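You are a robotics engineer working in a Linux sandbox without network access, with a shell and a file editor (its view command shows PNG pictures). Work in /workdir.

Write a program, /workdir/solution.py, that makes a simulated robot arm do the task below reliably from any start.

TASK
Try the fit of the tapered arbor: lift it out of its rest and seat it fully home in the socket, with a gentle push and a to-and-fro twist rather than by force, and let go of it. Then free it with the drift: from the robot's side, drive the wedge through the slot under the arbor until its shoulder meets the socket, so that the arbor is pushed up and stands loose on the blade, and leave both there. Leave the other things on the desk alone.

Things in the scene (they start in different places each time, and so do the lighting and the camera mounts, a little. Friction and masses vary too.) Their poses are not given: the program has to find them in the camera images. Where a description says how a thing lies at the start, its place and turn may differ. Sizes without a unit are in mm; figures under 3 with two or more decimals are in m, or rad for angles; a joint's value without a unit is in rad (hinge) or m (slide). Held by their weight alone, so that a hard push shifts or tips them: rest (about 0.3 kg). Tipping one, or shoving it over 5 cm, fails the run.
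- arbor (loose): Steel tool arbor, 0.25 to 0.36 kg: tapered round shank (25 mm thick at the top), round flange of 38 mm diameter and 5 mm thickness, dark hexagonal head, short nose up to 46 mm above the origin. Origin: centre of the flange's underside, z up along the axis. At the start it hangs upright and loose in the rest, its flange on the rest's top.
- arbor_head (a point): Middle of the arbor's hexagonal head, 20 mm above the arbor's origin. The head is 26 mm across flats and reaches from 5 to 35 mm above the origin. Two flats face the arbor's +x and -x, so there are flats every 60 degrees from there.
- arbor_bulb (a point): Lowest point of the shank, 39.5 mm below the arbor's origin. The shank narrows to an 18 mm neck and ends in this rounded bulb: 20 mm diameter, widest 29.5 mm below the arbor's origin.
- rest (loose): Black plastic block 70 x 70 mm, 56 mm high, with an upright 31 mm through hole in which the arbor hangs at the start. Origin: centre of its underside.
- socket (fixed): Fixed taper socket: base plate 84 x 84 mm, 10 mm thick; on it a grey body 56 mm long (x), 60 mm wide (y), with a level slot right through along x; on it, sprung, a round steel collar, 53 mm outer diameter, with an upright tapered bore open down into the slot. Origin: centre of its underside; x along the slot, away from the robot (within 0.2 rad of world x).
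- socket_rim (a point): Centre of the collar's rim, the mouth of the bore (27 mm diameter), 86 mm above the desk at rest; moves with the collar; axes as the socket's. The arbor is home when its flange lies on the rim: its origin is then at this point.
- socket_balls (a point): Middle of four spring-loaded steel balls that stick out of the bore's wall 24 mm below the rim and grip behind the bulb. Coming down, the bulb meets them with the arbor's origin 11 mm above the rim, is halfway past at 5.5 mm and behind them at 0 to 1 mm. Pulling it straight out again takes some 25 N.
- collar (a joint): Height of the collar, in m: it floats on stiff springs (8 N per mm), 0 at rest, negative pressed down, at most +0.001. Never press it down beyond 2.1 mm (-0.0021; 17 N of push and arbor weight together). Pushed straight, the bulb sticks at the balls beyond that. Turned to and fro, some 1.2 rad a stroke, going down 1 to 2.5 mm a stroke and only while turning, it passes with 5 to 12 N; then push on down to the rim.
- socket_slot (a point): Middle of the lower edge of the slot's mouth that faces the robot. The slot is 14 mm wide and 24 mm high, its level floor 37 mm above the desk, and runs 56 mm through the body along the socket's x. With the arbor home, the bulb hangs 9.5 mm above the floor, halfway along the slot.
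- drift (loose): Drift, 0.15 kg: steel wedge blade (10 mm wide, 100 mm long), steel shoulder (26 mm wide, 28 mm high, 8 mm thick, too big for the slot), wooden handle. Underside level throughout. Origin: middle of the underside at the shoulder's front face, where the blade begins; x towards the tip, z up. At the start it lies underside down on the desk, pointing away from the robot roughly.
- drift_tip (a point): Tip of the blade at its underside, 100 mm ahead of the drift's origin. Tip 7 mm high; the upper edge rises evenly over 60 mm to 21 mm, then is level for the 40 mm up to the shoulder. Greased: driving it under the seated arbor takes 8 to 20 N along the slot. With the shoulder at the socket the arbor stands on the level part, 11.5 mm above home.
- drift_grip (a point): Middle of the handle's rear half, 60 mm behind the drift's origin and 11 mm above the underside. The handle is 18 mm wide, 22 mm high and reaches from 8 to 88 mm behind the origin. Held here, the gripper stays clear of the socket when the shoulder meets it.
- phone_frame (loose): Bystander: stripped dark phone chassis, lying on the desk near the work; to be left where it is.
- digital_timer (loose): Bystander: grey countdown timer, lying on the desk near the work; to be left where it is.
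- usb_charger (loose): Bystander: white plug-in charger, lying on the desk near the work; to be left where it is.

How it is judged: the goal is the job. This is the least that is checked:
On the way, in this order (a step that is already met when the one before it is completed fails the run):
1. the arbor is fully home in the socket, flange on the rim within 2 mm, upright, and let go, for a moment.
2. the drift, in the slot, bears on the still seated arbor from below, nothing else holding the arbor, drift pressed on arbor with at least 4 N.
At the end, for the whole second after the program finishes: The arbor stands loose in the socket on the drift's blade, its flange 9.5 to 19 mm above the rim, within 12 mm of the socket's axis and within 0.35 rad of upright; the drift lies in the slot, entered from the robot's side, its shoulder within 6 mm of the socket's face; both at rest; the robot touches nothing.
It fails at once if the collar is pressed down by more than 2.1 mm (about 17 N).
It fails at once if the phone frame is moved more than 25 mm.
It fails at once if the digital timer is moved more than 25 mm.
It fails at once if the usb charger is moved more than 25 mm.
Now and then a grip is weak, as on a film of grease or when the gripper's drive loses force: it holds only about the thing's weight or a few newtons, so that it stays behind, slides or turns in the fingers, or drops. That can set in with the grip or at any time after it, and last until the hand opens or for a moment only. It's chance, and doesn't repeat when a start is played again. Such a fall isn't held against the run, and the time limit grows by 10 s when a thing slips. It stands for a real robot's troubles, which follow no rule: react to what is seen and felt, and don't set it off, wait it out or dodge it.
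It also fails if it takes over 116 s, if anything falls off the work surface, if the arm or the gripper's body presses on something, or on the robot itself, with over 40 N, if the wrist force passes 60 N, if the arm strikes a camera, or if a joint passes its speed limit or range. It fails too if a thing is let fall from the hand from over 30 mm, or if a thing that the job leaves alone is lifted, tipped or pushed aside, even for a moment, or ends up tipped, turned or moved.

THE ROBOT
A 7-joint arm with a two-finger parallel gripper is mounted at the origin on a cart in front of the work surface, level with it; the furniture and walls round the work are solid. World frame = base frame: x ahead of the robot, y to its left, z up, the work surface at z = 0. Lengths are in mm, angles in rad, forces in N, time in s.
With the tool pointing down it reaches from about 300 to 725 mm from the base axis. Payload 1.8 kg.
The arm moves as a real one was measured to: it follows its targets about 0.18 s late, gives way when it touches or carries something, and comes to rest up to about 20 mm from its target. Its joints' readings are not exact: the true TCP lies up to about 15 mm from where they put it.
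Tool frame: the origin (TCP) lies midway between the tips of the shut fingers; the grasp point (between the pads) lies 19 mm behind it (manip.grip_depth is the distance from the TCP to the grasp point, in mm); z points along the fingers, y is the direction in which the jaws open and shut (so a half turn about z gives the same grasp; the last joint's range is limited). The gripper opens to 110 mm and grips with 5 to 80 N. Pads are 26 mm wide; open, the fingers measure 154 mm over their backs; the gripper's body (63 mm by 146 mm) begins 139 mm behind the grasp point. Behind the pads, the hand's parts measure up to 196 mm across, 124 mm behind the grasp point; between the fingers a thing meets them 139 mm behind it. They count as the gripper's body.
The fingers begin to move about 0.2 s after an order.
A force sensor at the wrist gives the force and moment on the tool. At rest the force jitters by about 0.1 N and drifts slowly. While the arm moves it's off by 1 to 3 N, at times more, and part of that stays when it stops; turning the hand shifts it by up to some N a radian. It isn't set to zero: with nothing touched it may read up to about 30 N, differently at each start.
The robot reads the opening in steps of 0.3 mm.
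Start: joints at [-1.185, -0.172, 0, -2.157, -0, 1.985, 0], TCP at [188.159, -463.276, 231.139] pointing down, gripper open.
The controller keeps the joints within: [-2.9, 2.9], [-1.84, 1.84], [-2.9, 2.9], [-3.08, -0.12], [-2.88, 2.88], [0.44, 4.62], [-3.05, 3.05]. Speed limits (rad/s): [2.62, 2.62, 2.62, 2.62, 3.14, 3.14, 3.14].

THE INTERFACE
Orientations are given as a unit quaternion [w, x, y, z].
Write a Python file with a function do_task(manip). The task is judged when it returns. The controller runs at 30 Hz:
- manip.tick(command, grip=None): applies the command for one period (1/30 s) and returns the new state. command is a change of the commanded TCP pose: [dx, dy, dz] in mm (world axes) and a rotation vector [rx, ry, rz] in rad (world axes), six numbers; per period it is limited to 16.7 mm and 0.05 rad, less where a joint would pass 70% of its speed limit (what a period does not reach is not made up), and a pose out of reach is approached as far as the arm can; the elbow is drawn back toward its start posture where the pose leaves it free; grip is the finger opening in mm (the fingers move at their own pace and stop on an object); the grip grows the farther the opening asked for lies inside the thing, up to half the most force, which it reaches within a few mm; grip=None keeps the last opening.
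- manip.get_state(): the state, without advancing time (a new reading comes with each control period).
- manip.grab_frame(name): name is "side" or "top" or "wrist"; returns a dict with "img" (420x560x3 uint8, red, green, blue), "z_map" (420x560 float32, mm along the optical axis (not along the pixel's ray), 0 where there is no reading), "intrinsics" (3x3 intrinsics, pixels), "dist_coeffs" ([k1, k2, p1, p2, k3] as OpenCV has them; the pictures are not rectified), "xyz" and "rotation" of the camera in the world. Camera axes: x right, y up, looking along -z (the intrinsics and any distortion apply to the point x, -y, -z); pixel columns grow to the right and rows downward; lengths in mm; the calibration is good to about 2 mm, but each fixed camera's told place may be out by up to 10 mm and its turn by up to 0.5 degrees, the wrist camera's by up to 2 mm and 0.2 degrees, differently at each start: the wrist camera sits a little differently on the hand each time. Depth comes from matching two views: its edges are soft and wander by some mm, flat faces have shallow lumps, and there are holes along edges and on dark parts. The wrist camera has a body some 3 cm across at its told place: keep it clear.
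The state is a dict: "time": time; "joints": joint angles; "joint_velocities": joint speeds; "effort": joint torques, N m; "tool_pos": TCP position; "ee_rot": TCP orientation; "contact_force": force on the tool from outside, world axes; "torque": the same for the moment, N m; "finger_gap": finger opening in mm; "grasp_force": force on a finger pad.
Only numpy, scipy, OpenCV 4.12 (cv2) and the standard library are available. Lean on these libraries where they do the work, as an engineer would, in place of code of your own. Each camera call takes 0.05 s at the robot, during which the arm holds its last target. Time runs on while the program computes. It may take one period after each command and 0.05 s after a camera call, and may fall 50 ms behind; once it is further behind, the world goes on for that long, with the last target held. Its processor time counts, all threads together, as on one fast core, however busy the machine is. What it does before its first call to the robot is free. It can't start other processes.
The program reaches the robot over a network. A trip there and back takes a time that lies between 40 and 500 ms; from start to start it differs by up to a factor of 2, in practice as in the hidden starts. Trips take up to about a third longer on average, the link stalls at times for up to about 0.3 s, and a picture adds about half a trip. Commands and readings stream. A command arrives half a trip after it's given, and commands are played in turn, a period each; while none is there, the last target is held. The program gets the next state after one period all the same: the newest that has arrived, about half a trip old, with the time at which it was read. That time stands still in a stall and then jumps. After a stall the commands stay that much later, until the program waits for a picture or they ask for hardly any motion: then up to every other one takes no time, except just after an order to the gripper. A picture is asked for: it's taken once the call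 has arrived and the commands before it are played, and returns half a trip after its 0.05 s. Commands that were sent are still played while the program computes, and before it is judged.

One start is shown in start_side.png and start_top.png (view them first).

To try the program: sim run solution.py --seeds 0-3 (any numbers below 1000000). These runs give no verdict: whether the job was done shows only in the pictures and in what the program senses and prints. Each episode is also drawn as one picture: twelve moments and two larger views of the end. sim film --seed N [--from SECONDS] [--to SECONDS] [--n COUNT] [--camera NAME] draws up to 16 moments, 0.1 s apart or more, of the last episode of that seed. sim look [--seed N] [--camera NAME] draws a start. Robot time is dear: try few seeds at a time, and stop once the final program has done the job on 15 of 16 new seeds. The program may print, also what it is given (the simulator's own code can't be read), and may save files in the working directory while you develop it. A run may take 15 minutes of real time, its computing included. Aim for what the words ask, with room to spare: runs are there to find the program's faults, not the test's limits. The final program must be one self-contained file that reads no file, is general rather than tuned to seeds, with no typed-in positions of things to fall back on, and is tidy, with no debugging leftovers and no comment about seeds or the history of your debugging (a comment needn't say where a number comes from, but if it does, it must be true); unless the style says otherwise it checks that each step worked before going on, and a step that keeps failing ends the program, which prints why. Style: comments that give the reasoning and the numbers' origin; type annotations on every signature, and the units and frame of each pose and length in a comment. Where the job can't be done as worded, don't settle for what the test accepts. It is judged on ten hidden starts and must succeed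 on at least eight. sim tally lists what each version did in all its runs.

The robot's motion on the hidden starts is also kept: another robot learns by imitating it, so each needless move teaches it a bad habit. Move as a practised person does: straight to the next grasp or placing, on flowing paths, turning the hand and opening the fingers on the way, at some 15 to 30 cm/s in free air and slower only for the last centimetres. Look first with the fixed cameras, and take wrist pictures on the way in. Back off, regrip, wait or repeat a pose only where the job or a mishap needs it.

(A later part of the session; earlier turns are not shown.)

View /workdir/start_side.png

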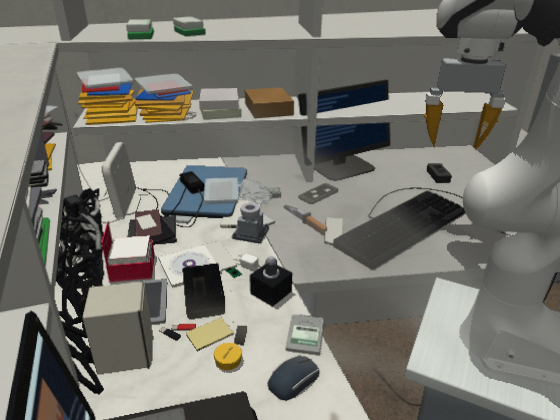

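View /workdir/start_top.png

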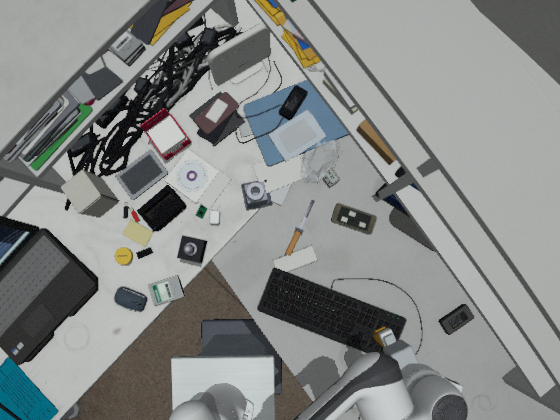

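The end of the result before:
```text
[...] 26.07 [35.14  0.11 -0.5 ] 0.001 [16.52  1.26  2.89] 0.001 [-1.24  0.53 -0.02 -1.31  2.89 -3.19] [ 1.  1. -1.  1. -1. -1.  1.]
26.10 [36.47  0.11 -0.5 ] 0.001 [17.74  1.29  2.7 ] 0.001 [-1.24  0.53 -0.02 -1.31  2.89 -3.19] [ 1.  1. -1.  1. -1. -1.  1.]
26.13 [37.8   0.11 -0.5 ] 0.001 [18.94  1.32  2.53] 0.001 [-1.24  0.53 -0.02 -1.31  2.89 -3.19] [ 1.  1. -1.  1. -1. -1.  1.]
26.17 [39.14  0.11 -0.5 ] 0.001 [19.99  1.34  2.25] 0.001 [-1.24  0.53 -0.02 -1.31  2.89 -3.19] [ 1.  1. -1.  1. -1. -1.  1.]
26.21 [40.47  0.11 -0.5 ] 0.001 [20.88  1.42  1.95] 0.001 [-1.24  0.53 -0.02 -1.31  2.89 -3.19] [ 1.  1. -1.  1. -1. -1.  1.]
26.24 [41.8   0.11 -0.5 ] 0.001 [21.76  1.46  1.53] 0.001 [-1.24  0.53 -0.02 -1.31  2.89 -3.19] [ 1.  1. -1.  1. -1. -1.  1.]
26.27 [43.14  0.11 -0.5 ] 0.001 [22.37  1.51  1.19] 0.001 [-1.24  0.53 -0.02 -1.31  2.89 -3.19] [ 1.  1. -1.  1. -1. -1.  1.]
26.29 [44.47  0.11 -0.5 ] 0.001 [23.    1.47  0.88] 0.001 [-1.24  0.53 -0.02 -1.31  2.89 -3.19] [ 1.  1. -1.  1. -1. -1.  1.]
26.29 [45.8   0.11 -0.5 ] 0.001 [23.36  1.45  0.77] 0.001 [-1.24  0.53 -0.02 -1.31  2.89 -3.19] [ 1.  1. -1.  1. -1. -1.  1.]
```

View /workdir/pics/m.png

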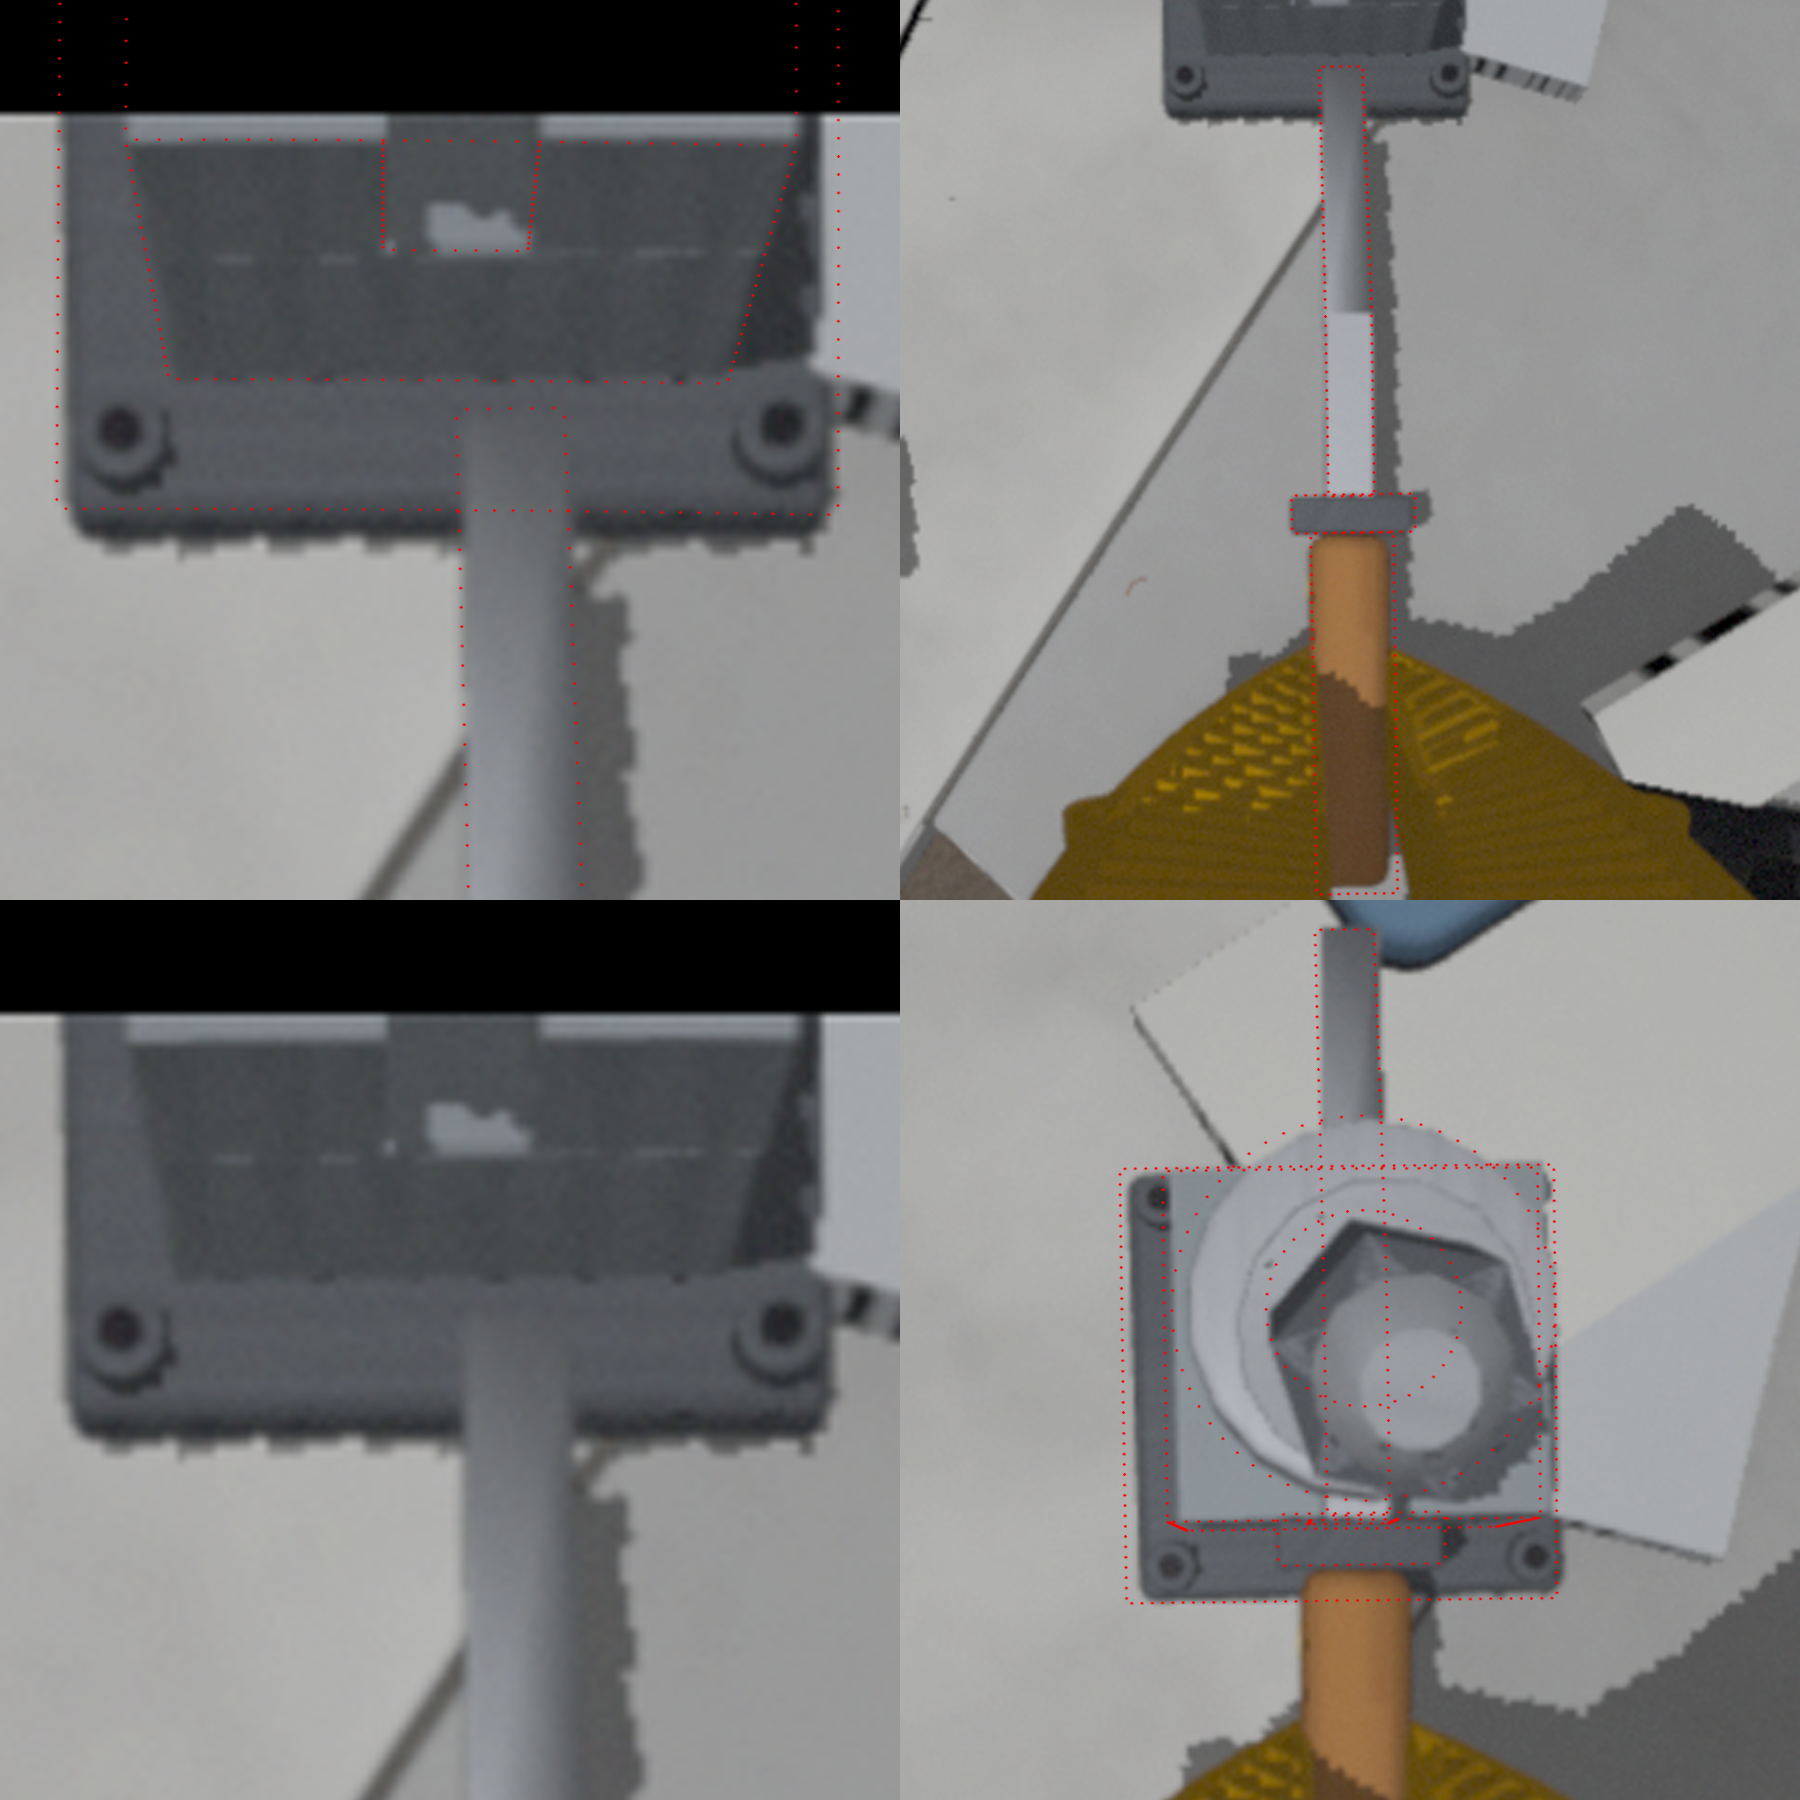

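```bash
cd /workdir; cat > dev/t3.py <<'E'
from lib import *
log,fr=pickle.load(open('data/r_b_499004.pkl','rb'))
V=[None]+[view(f) for n,i,f in fr[1:]]
top=S.survey(fr[0][2]);so=S.measure_socket(V[2],S.spot_socket(top));m,sup=S.measure_mouth(V[5],so)
for k,p in ((5,m),(2,so)):
  for sx,sy in ((-1,1),(-1,-1),(1,1)):
    r=max([(V[k].fit(S.circle(rad,0,16),p@S.upright([35*sx,35*sy,13],0),(2,2,0,0,0,0),9),rad) for rad in (1.5,1.8,2.1,2.4)],key=lambda r:r[0][1]);print(p.local(r[0][0].p),r[0][1],r[1])
print([ (w,round(float(V[2].edge_support(V[2].visible(S.rectangle(-w,w,w,10),so),so.p[None],so.R[None])[0]),2)) for w in (40,40.5,41,41.5,42,42.5)])
print([ (w,round(float(V[2].edge_support(V[2].visible(S.rectangle(-28,28,30,w),so),so.p[None],so.R[None])[0]),2)) for w in (52,54,55,56,57,58,60)])
hsv=cv2.cvtColor(fr[6][2]['img'],cv2.COLOR_RGB2HSV);print(hsv[215,298],hsv[280,298],hsv[290,250],hsv[350,275],hsv[262,265])
E
python3 dev/t3.py
python3 - <<'E'
s=open('/workdir/src/d_task.py').read()
s=s[:s.index('# ------')]+'''# ---------------------------------------------------------------- the arbor

OPENING = 50.0  # mm: 10 mm clear of the head's corners on each side, 16 mm of the drift's handle
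SQUEEZE = 10.0  # mm by which the opening asked for lies inside a thing, enough for the full 40 N
ARBOR_WEIGHT = 3.0  # N, the middle of the range given
TIPS_ABOVE = 9.0  # mm from the arbor's origin up to the fingertips: 4 mm clear of the flange
STROKE = 1.2  # rad, from the task's description
COLLAR_SPRING = 8.0  # N/mm, likewise
HAND_SPRING = 0.5  # N/mm, the vertical stiffness at the TCP that the arm's springs give


def holding(arm: Arm, width: float) -> bool:
    """Whether something about width (mm) wide keeps the fingers apart; the pads give 2.5 mm."""
    return width - 6 < arm.gap < width + 6


def close_on(arm: Arm, width: float) -> bool:
    """Close the fingers and say whether they stopped on something about width (mm) wide."""
    arm.hold(lambda: arm.gap < width + 6 and (arm.state["grasp_force"] > 15 or not holding(arm, width)),
             arm.delay + 0.9, width - SQUEEZE)
    return holding(arm, width)


def let_go(arm: Arm) -> View:
    """Open the fingers, and use the time that takes for a wrist picture."""
    arm.weight = 0.0
    arm.step(arm.goal, OPENING, trim=NO_AXES)
    view = arm.look()
    if arm.gap < OPENING - 12 and not arm.hold(lambda: arm.gap > OPENING - 12, 2.0):
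        raise Failure("the fingers do not open")
    return view


def reach_down(arm: Arm, grasp: Pose) -> None:
    """Take the open hand to a world pose, finishing straight down and slowly."""
    above = grasp.p + UP * 0.75 * max(0.0, arm.goal.p[2] - grasp.p[2])
    arm.follow(curve(arm.goal, grasp, [above], speed=150, ramp=0.5, creep=(6, 35), turned_by=0.75), OPENING)


def sight_arbor(arm: Arm, nose: Array, via: Sequence[Array]) -> Pose:
    """Come over the upright arbor, whose nose is near a world position (mm), and measure its world pose."""
    # 35 mm clears the nose whatever the top camera's error; from a little behind it shows between the fingers.
    arm.follow(curve(arm.goal, hand_down(nose + [-12, -6, 35], 0.0), via, speed=290), OPENING)
    view = arm.look()
    found = find_nose(view, nose, 35, nose[2] - 20, nose[2] + 18)
    if found is None:
        raise Failure("the wrist camera does not show the arbor")
    return measure_arbor(view, found)


def grasp_arbor(arm: Arm, arbor: Pose) -> Optional[Pose]:
    """Take the upright arbor at a world pose by two flats; its pose in the tool frame, or None."""
    reach_down(arm, hand_down(arbor.p + UP * TIPS_ABOVE, wrap(arbor.yaw + np.pi / 2, np.pi / 3)))
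    if not close_on(arm, HEAD_WIDTH):
        return None
    arm.weight = ARBOR_WEIGHT
    # The jaws centre the head and square it; along the pads it stays where it was.
    return Pose(arm.pose.local(arbor.p) * [1, 0, 1], np.diag([1.0, -1, -1]))


def carry_into_bore(arm: Arm, held: Pose, place: Array) -> Optional[tuple[Pose, Pose]]:
    """Bring the arbor, held (tool frame), into the socket near the world position place (mm).

    Returns the socket's world pose and the arbor's in the tool frame, or None if it was lost.
    """
    def lost() -> bool:
        return not holding(arm, HEAD_WIDTH)

    # The picture is taken just short of the collar, where the hand hides none of the socket.
    way = (place - arm.goal.p)[:2]
    short = np.r_[35 * way / np.linalg.norm(way) + [28, 0], 0]
    lookout = hand_down(place - short + UP * (RIM + BULB + TIPS_ABOVE + 16), 0.15)
    # The path rises 65 mm before it bends, so that the bulb clears the rest even if the arbor slides.
    via = [arm.goal.p + UP * 105] * 2
    for _ in range(3):
        if not arm.follow(curve(arm.goal, lookout, via, ramp=0.8), leaving=True, stop=lost):
            return None
        view = arm.look()
        arm.zero_force()
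        socket, seen = measure_socket(view, place), measure_held_arbor(view, held)
        print("held", held.p, seen and seen.p, socket.p, socket.yaw) #DEV
        if seen is None or lost():
            return None
        held = seen
        # Down to 22 mm above home the shank has play in the bore; below that it goes on twisting.
        above, inside = (upright(socket.at([0, 0, RIM + height]), STROKE / 2) @ held.inverse()
                         for height in (BULB + 18, 22))
        path = curve(arm.goal, inside, [above.p] * 3, speed=120, ramp=0.5, creep=(22, 45))
        entered = arm.follow(path, stop=lambda: lost() or np.linalg.norm(arm.force) > 6)
        if lost():
            return None
        if entered or arm.pose.p[2] < inside.p[2] + 8:
            return socket, held
        print("The arbor met the collar; looking again.")
        via = [np.r_[arm.pose.p[:2], lookout.p[2] + 15]] * 2
    raise Failure("the arbor does not go into the bore")


def strokes(start: float) -> Iterator[Array]:
    """The hand's headings (rad), period by period, for each stroke of a twist from start (rad)."""
    for side in itertools.cycle([-1, 1] if start > 0 else [1, -1]):
        end = side * STROKE / 2
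        yield start + (end - start) * eased(np.ones(int(abs(end - start) / TURN_SPEED / DT) + 1), 0.3)
        start = end


def twist_home(arm: Arm, rim: Array, held: Pose) -> None:
    """Work the arbor, held (tool frame) in the bore at rim (world, mm), down to home, then unload it.

    The goal stops just below the balls and a push does the rest. The push thus fades by itself
    as the bulb slips past them, and the flange lands gently.
    """
    def hand(above_home: float, heading: float) -> Pose:
        return upright(rim + UP * above_home, heading) @ held.inverse()

    def height() -> float:
        """The arbor's height (mm) above home on the collar, which sinks under the load."""
        return (arm.pose @ held).p[2] - rim[2] + max(arm.force[2], 0) / COLLAR_SPRING

    level = (arm.goal @ held).p[2] - rim[2]  # mm above home, of the goal
    push, wanted = 0.0, 8.5  # N: asked of the arm's springs, and to be felt; the bulb needs 5 to 12
    touched, done, idle_strokes = False, False, 0
    recent: deque[float] = deque(maxlen=10)
    yaw, spin = arm.goal.yaw, 0.0
    for count, stroke in enumerate(itertools.islice(strokes(yaw), 16)):
        before = height()
        for heading in stroke:
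            yaw, spin = heading, heading - yaw
            load = arm.force[2]
            recent.append(height())
            if not touched:
                level -= 18 * DT
                touched = load > 3.5 or level < BALLS_MET - 3
            else:
                # Past the bulb's widest part less is needed, and the rim is about to stop it short.
                past = height() < BALLS_MET / 2
                error = (min(wanted, 7.0 + idle_strokes) if past else wanted) - load
                push += np.clip(0.6 / arm.delay * error, -15, 1.5 if past else 7) * DT
            # Whatever the sensor says, the springs are never wound beyond 12.5 of the collar's 17 N.
            push = min(push, 12.5 - HAND_SPRING * (height() - level))
            arm.step(hand(level, yaw), push=-UP * push, trim=NO_AXES, pressing=True)
            home = touched and height() < 1.8 and load > 4 and recent[0] - recent[-1] < 0.3
            done = home or not holding(arm, HEAD_WIDTH)
            if done:
                break
        print(count, round(height(), 1), round(level, 1), round(push, 1), wanted, arm.force.round(1)) #DEV
        if done or idle_strokes >= 3:
            break
        if count >= 2 and before - height() < 0.8:
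            idle_strokes += wanted >= 11.5 or height() < BALLS_MET / 2
            wanted = min(wanted + 1.0, 11.5)

    # Left wound up, the arm would jump as the fingers open; 2 N cancel the friction offset.
    resting, weight = height(), arm.weight
    for share in eased(np.ones(1), 0.35):
        yaw += spin * (1 - share)
        arm.weight = weight * (1 - share)
        arm.step(hand(level + (resting - level) * share, yaw), push=UP * (2 * share - push * (1 - share)),
                 trim=NO_AXES, pressing=True)


def recover_arbor(arm: Arm, rest: Array, place: Array) -> Pose:
    """World pose of the arbor after the hand lost it; rest and place (socket) are world positions, mm."""
    let_go(arm)
    lookout = hand_down(np.r_[arm.pose.p[:2], RIM + NOSE + 50], 0.0)
    arm.follow(curve(arm.goal, lookout), leaving=True)
    view = arm.look()
    for holder, top in ((rest, REST_TOP), (place, RIM)):
        nose = find_nose(view, holder, 28, top + NOSE - 8, top + NOSE + 25)
        if nose is not None:
            return sight_arbor(arm, nose, [])
    raise Failure("the arbor has fallen")


def seat_arbor(arm: Arm, rest: Array, place: Array) -> Pose:
    """Seat the arbor and let go of it. rest and place are rough world positions (mm) of rest and socket.

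    Returns the socket's world pose.
    """
    arbor = sight_arbor(arm, rest + UP * (REST_TOP + NOSE), [rest + [-30, -130, 175]])
    socket: Optional[Pose] = None
    for _ in range(5):
        held = grasp_arbor(arm, arbor)
        print("grip", arm.gap, arm.goal.minus(arm.pose)) #DEV
        if held is not None and np.linalg.norm((arbor.p - place)[:2]) > 40:
            socket, held = carry_into_bore(arm, held, place) or (socket, None)
        if held is None or socket is None:
            print("The arbor is not in the hand; looking for it.")
            arbor = recover_arbor(arm, rest, place)
            continue
        rim = socket.at([0, 0, RIM])
        twist_home(arm, rim, held)
        nose = find_nose(let_go(arm), rim, 9, RIM + NOSE - 8, RIM + NOSE + 25)
        print("nose", nose - rim - UP * NOSE) #DEV
        if nose is not None and nose[2] - NOSE - rim[2] < 1.5:
            return socket
        print("The arbor is not home; taking a new grip.")
        view = arm.look()
        arm.zero_force()
        nose = find_nose(view, rim, 16, RIM + NOSE - 8, RIM + NOSE + 25)
        arbor = recover_arbor(arm, rest, place) if nose is None else measure_arbor(view, nose)
    raise Failure("the arbor could not be seated in five grips")


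# ---------------------------------------------------------------- the drift

DRIFT_WEIGHT = 1.5  # N
# The tool's pose in the drift's frame. Leaning 0.2 rad and holding the handle's middle brings both
# tip and slot into the wrist picture; the fingers clear the desk by 4 mm and the socket by 30 mm.
HANDLE_GRASP = hand_down([-45, 0, 6.5], 0.0, lean=0.2)
TIP = upright([BLADE, 0, 0], 0.0)  # drift frame
SLOT = upright([-MOUTH, 0, SLOT_FLOOR], 0.0)  # socket frame: the middle of the mouth's lower edge
# The tip's pose in the slot's frame for the last picture and on entering: 3.5 mm above the floor.
BEFORE_SLOT = upright([-21, 0, 3.5], 0.0)


def fetch_drift(arm: Arm, guess: Pose) -> tuple[Pose, Optional[Pose]]:
    """Pick up the drift near a guessed world pose.

    Returns its world pose on the desk, and its pose in the tool frame if the fingers have it.
    """
    for _ in range(3):
        lookout = (guess @ HANDLE_GRASP).shifted([-8, 0, 55])
        # Straight up first, which takes the fingers off the arbor; only as high as the way is long.
        rise = UP * min(80.0, 0.4 * np.linalg.norm(lookout.p - arm.goal.p))
        via = [arm.goal.p + rise] * 2 + [lookout.p + rise]
        arm.follow(curve(arm.goal, lookout, via, ramp=0.8), OPENING, leaving=True)
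        view = arm.look()
        drift = spot_drift(view, guess.p)
        off = drift.minus(guess)
        guess = drift
        # From farther off, the fingers hide part of the handle and its sides show.
        if np.linalg.norm(off[:2]) < 35 and abs(off[5]) < 0.3:
            break
    drift = measure_drift(view, guess)
    reach_down(arm, drift @ HANDLE_GRASP)
    if not close_on(arm, HANDLE_WIDTH):
        return drift, None
    print("drift", arm.gap, arm.goal.minus(arm.pose)) #DEV
    arm.weight = DRIFT_WEIGHT
    return drift, Pose(arm.pose.local(drift.p) * [1, 0, 1], HANDLE_GRASP.inverse().R)


def move_tip(arm: Arm, held: Pose, end: Pose, via: Sequence[Array], speed: float) -> bool:
    """Take the tip of the drift, held (tool frame), to a world pose at speed (mm/s); False if it is lost."""
    path = curve(arm.goal @ held @ TIP, end, via, speed)
    return arm.follow([tip @ (held @ TIP).inverse() for tip in path], leaving=True,
                      stop=lambda: not holding(arm, HANDLE_WIDTH))


def carry_to_slot(arm: Arm, held: Pose, slot: Pose) -> bool:
    """Swing the drift, held (tool frame), round in front of the slot (world pose); False if it is lost.

    It stays at the slot's height, so a drift that pivots in the fingers only rests its tip on the desk.
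    """
    tip = (arm.goal @ held @ TIP).p
    side = slot.local(tip)[1]
    via = [tip + UP * 45, slot.at([-50, 0.55 * side, 6]), slot.at([-38, 0, 4])]
    return move_tip(arm, held, slot @ BEFORE_SLOT, via, speed=220)


def drive(arm: Arm, held: Pose, slot: Pose, aim: float) -> bool:
    """Push the drift, held (tool frame), into the slot (world pose) until its shoulder stops it.

    aim (mm) shifts the line to the left. False if it is blocked or lost; the arm ends unloaded.
    """
    def hand(tip: Pose) -> Pose:
        return slot @ tip @ (held @ TIP).inverse()

    def on_line(x: float) -> Pose:
        # Once inside, the blade is let down on to the floor, which it needs for its full height.
        return upright([x, aim, np.interp(x, [8, 28], [BEFORE_SLOT.p[2], -0.5])], 0.0)

    start = slot.inverse() @ arm.goal @ held @ TIP
    lead = start.p[0]  # mm, the depth in the slot of the tip's goal
    offset = start.minus(on_line(lead))
    lining_up = max(0.35, np.linalg.norm(offset[:3]) / 25)  # s
    speed, push, stuck, home = 0.0, 0.0, 0.0, False
    depths: deque[float] = deque(maxlen=10)
    for tick in range(round(16 / DT)):
        depth, across, _ = slot.local((arm.pose @ held @ TIP).p)
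        load = -arm.force @ slot.R[:, 0]
        depths.append(depth)
        if len(depths) > 1 and depths[-2] < 0 <= depth: print("entry", across, _) #DEV
        inside = depth > 6
        still = len(depths) == depths.maxlen and depth - depths[0] < 0.7
        home = still and depth > BLADE - 5 and load > 7
        stuck = stuck + DT if still and (push >= 26 if inside else load > 2) else 0.0
        if home or stuck > 1.2 or not holding(arm, HANDLE_WIDTH):
            break

        # The slot leaves 2 mm on each side: creep up to it while the tip is seen to be off the line.
        aligned = tick * DT > lining_up and abs(across - aim) < 0.7
        cruise = 45 if inside else 10 if -7 < lead < 3 and not aligned else 26
        if tick * DT < lining_up and -10 < lead < 0:
            cruise = 0
        # The goal keeps only so far ahead of the tip; a push grows instead when the wedge is held up.
        # The fingers may slide 24 mm along the handle before the shoulder stops them.
        leash = min(depth + (45 if inside else 26) * arm.delay + 8, BLADE + 32)
        slack = float(np.clip((leash - lead) / 6, 0, 1))
        speed += np.clip(cruise * slack - speed, -6, 4)
        lead += speed * DT
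        if inside:
            push = float(np.clip(push + (16 * (1 - slack) - 25 * (push > load + 2)) * DT, 0, 26))
        left = 0.5 + 0.5 * np.cos(np.pi * min(1.0, tick * DT / lining_up))
        arm.step(hand(on_line(lead).plus(offset * left)), push=slot.R[:, 0] * push,
                 trim=NO_AXES if inside else np.r_[depth < -4, np.ones(5)])
    print("driven", depth, across, load, push, tick, home) #DEV

    weight = arm.weight
    for share in eased(np.ones(1), 0.45):
        arm.weight = weight * (1 - share * home)
        arm.step(hand(on_line(lead + (depth - 1 - lead) * share)), push=slot.R[:, 0] * push * (1 - share),
                 trim=NO_AXES)
    return home


def present_drift(arm: Arm, held: Pose, socket: Pose, spot: Pose) -> Optional[tuple[Pose, Pose]]:
    """Carry the drift, held (tool frame), to the socket (world pose) and drive it in.

    Returns both poses as last measured, or None if the drift needs a new grip; if it is then
    still in the fingers, it has been laid back at its world pose spot.
    """
    if not carry_to_slot(arm, held, socket @ SLOT):
        return None
    # After a blocked try the aim moves aside, in case the picture misleads the same way again.
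    for aim in (0.0, 0.0, 1.3, -1.3):
        view = arm.look()
        arm.zero_force()
        seen = measure_held_drift(view, held)
        print("held", seen and seen.minus(held) * [1, 1, 1, 1e3, 1e3, 1e3]) #DEV
        if not holding(arm, HANDLE_WIDTH):
            return None
        if seen is None or abs((seen.inverse() @ HANDLE_GRASP.inverse()).R[2, 0]) > 0.12:
            print("The drift has turned in the fingers; laying it back.")
            held = seen or held
            end = spot.shifted(UP * 2) @ TIP
            move_tip(arm, held, end, [(socket @ SLOT).at([-45, 0, 0]), end.p + UP * 30], speed=180)
            return None
        old = socket #DEV
        held, socket = seen, measure_mouth(view, socket)
        print("mouth", socket.minus(old)) #DEV
        if drive(arm, held, socket @ SLOT, aim):
            return held, socket
        print("The drift does not go in; drawing it back.")
        if not move_tip(arm, held, socket @ SLOT @ BEFORE_SLOT, [], speed=80):
            return None
    raise Failure("the drift does not go through the slot")


def free_arbor(arm: Arm, socket: Pose, drift: Pose) -> None:
    """Drive the drift, which lies near a world pose, through the socket (world pose), and leave it there."""
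    for _ in range(4):
        drift, held = fetch_drift(arm, drift)
        driven = None if held is None else present_drift(arm, held, socket, drift)
        if driven is not None:
            held, socket = driven
            break
        print("The drift needs a new grip.")
        let_go(arm)
        if held is not None:
            below = arm.pose @ held
            drift = upright(below.p * [1, 1, 0], below.yaw)
    else:
        raise Failure("the drift could not be brought into the slot in four grips")

    slot, rim = socket @ SLOT, socket.at([0, 0, RIM])
    for _ in range(3):
        view = let_go(arm)
        gap = shoulder_gap(view, slot)
        nose = find_nose(view, rim, 26, RIM + NOSE - 8, RIM + NOSE + 25)
        if gap is None or nose is None:
            raise Failure("the drift and the arbor are not both in the socket")
        lift = nose[2] - NOSE - rim[2]
        if gap < 4 and lift > 8.5:
            # Up and back along the fingers, well clear of handle and arbor.
            arm.follow(curve(arm.goal, arm.goal.shifted(slot.R @ [-20, 0, 70]), [arm.goal.p + UP * 40], speed=180,
                             ramp=0.6), leaving=True)
            print(f"Done: the arbor stands {lift:.1f} mm above home, the shoulder {gap:.1f} mm from the socket.")
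            return
        print(f"The shoulder is {gap:.0f} mm short; pushing on.")
        arm.zero_force()
        if not close_on(arm, HANDLE_WIDTH):
            raise Failure("the fingers miss the drift's handle")
        drive(arm, arm.pose.inverse() @ slot @ upright([-gap, 0, 0], 0.0), slot, 0.0)
    raise Failure("the drift's shoulder does not reach the socket")


def do_task(manip: Any) -> None:
    arm = Arm(manip)
    try:
        top = survey(arm.picture("top"))
        rest, place, drift = spot_rest(top), spot_socket(top), spot_drift(top)
        socket = seat_arbor(arm, rest, place)
        free_arbor(arm, socket, drift)
    except Failure as reason:
        print(f"Stopped: {reason}.")
'''
open('/workdir/src/d_task.py','w').write(s)
E
```

```text
[-34.73  34.91  13.  ] 0.8229708671569824 2.1
[-33.65 -35.47  13.  ] 0.8279919624328613 2.1
[32.38 32.38 13.  ] 0.0 1.5
[-35.55  34.2   13.  ] 0.7419911623001099 2.1
[-37.62 -37.24  13.  ] 0.48381325602531433 2.4
[34.85 34.58 13.  ] 0.7904266715049744 1.8
[(40, 0.34), (40.5, 0.48), (41, 0.56), (41.5, 0.56), (42, 0.54), (42.5, 0.5)]
[(52, 0.62), (54, 0.62), (55, 0.63), (56, 0.63), (57, 0.61), (58, 0.61), (60, 0.58)]
[ 13 190 117] [ 14 186  48] [ 19 239  48] [ 18 244  48] [ 19 255  51]
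```

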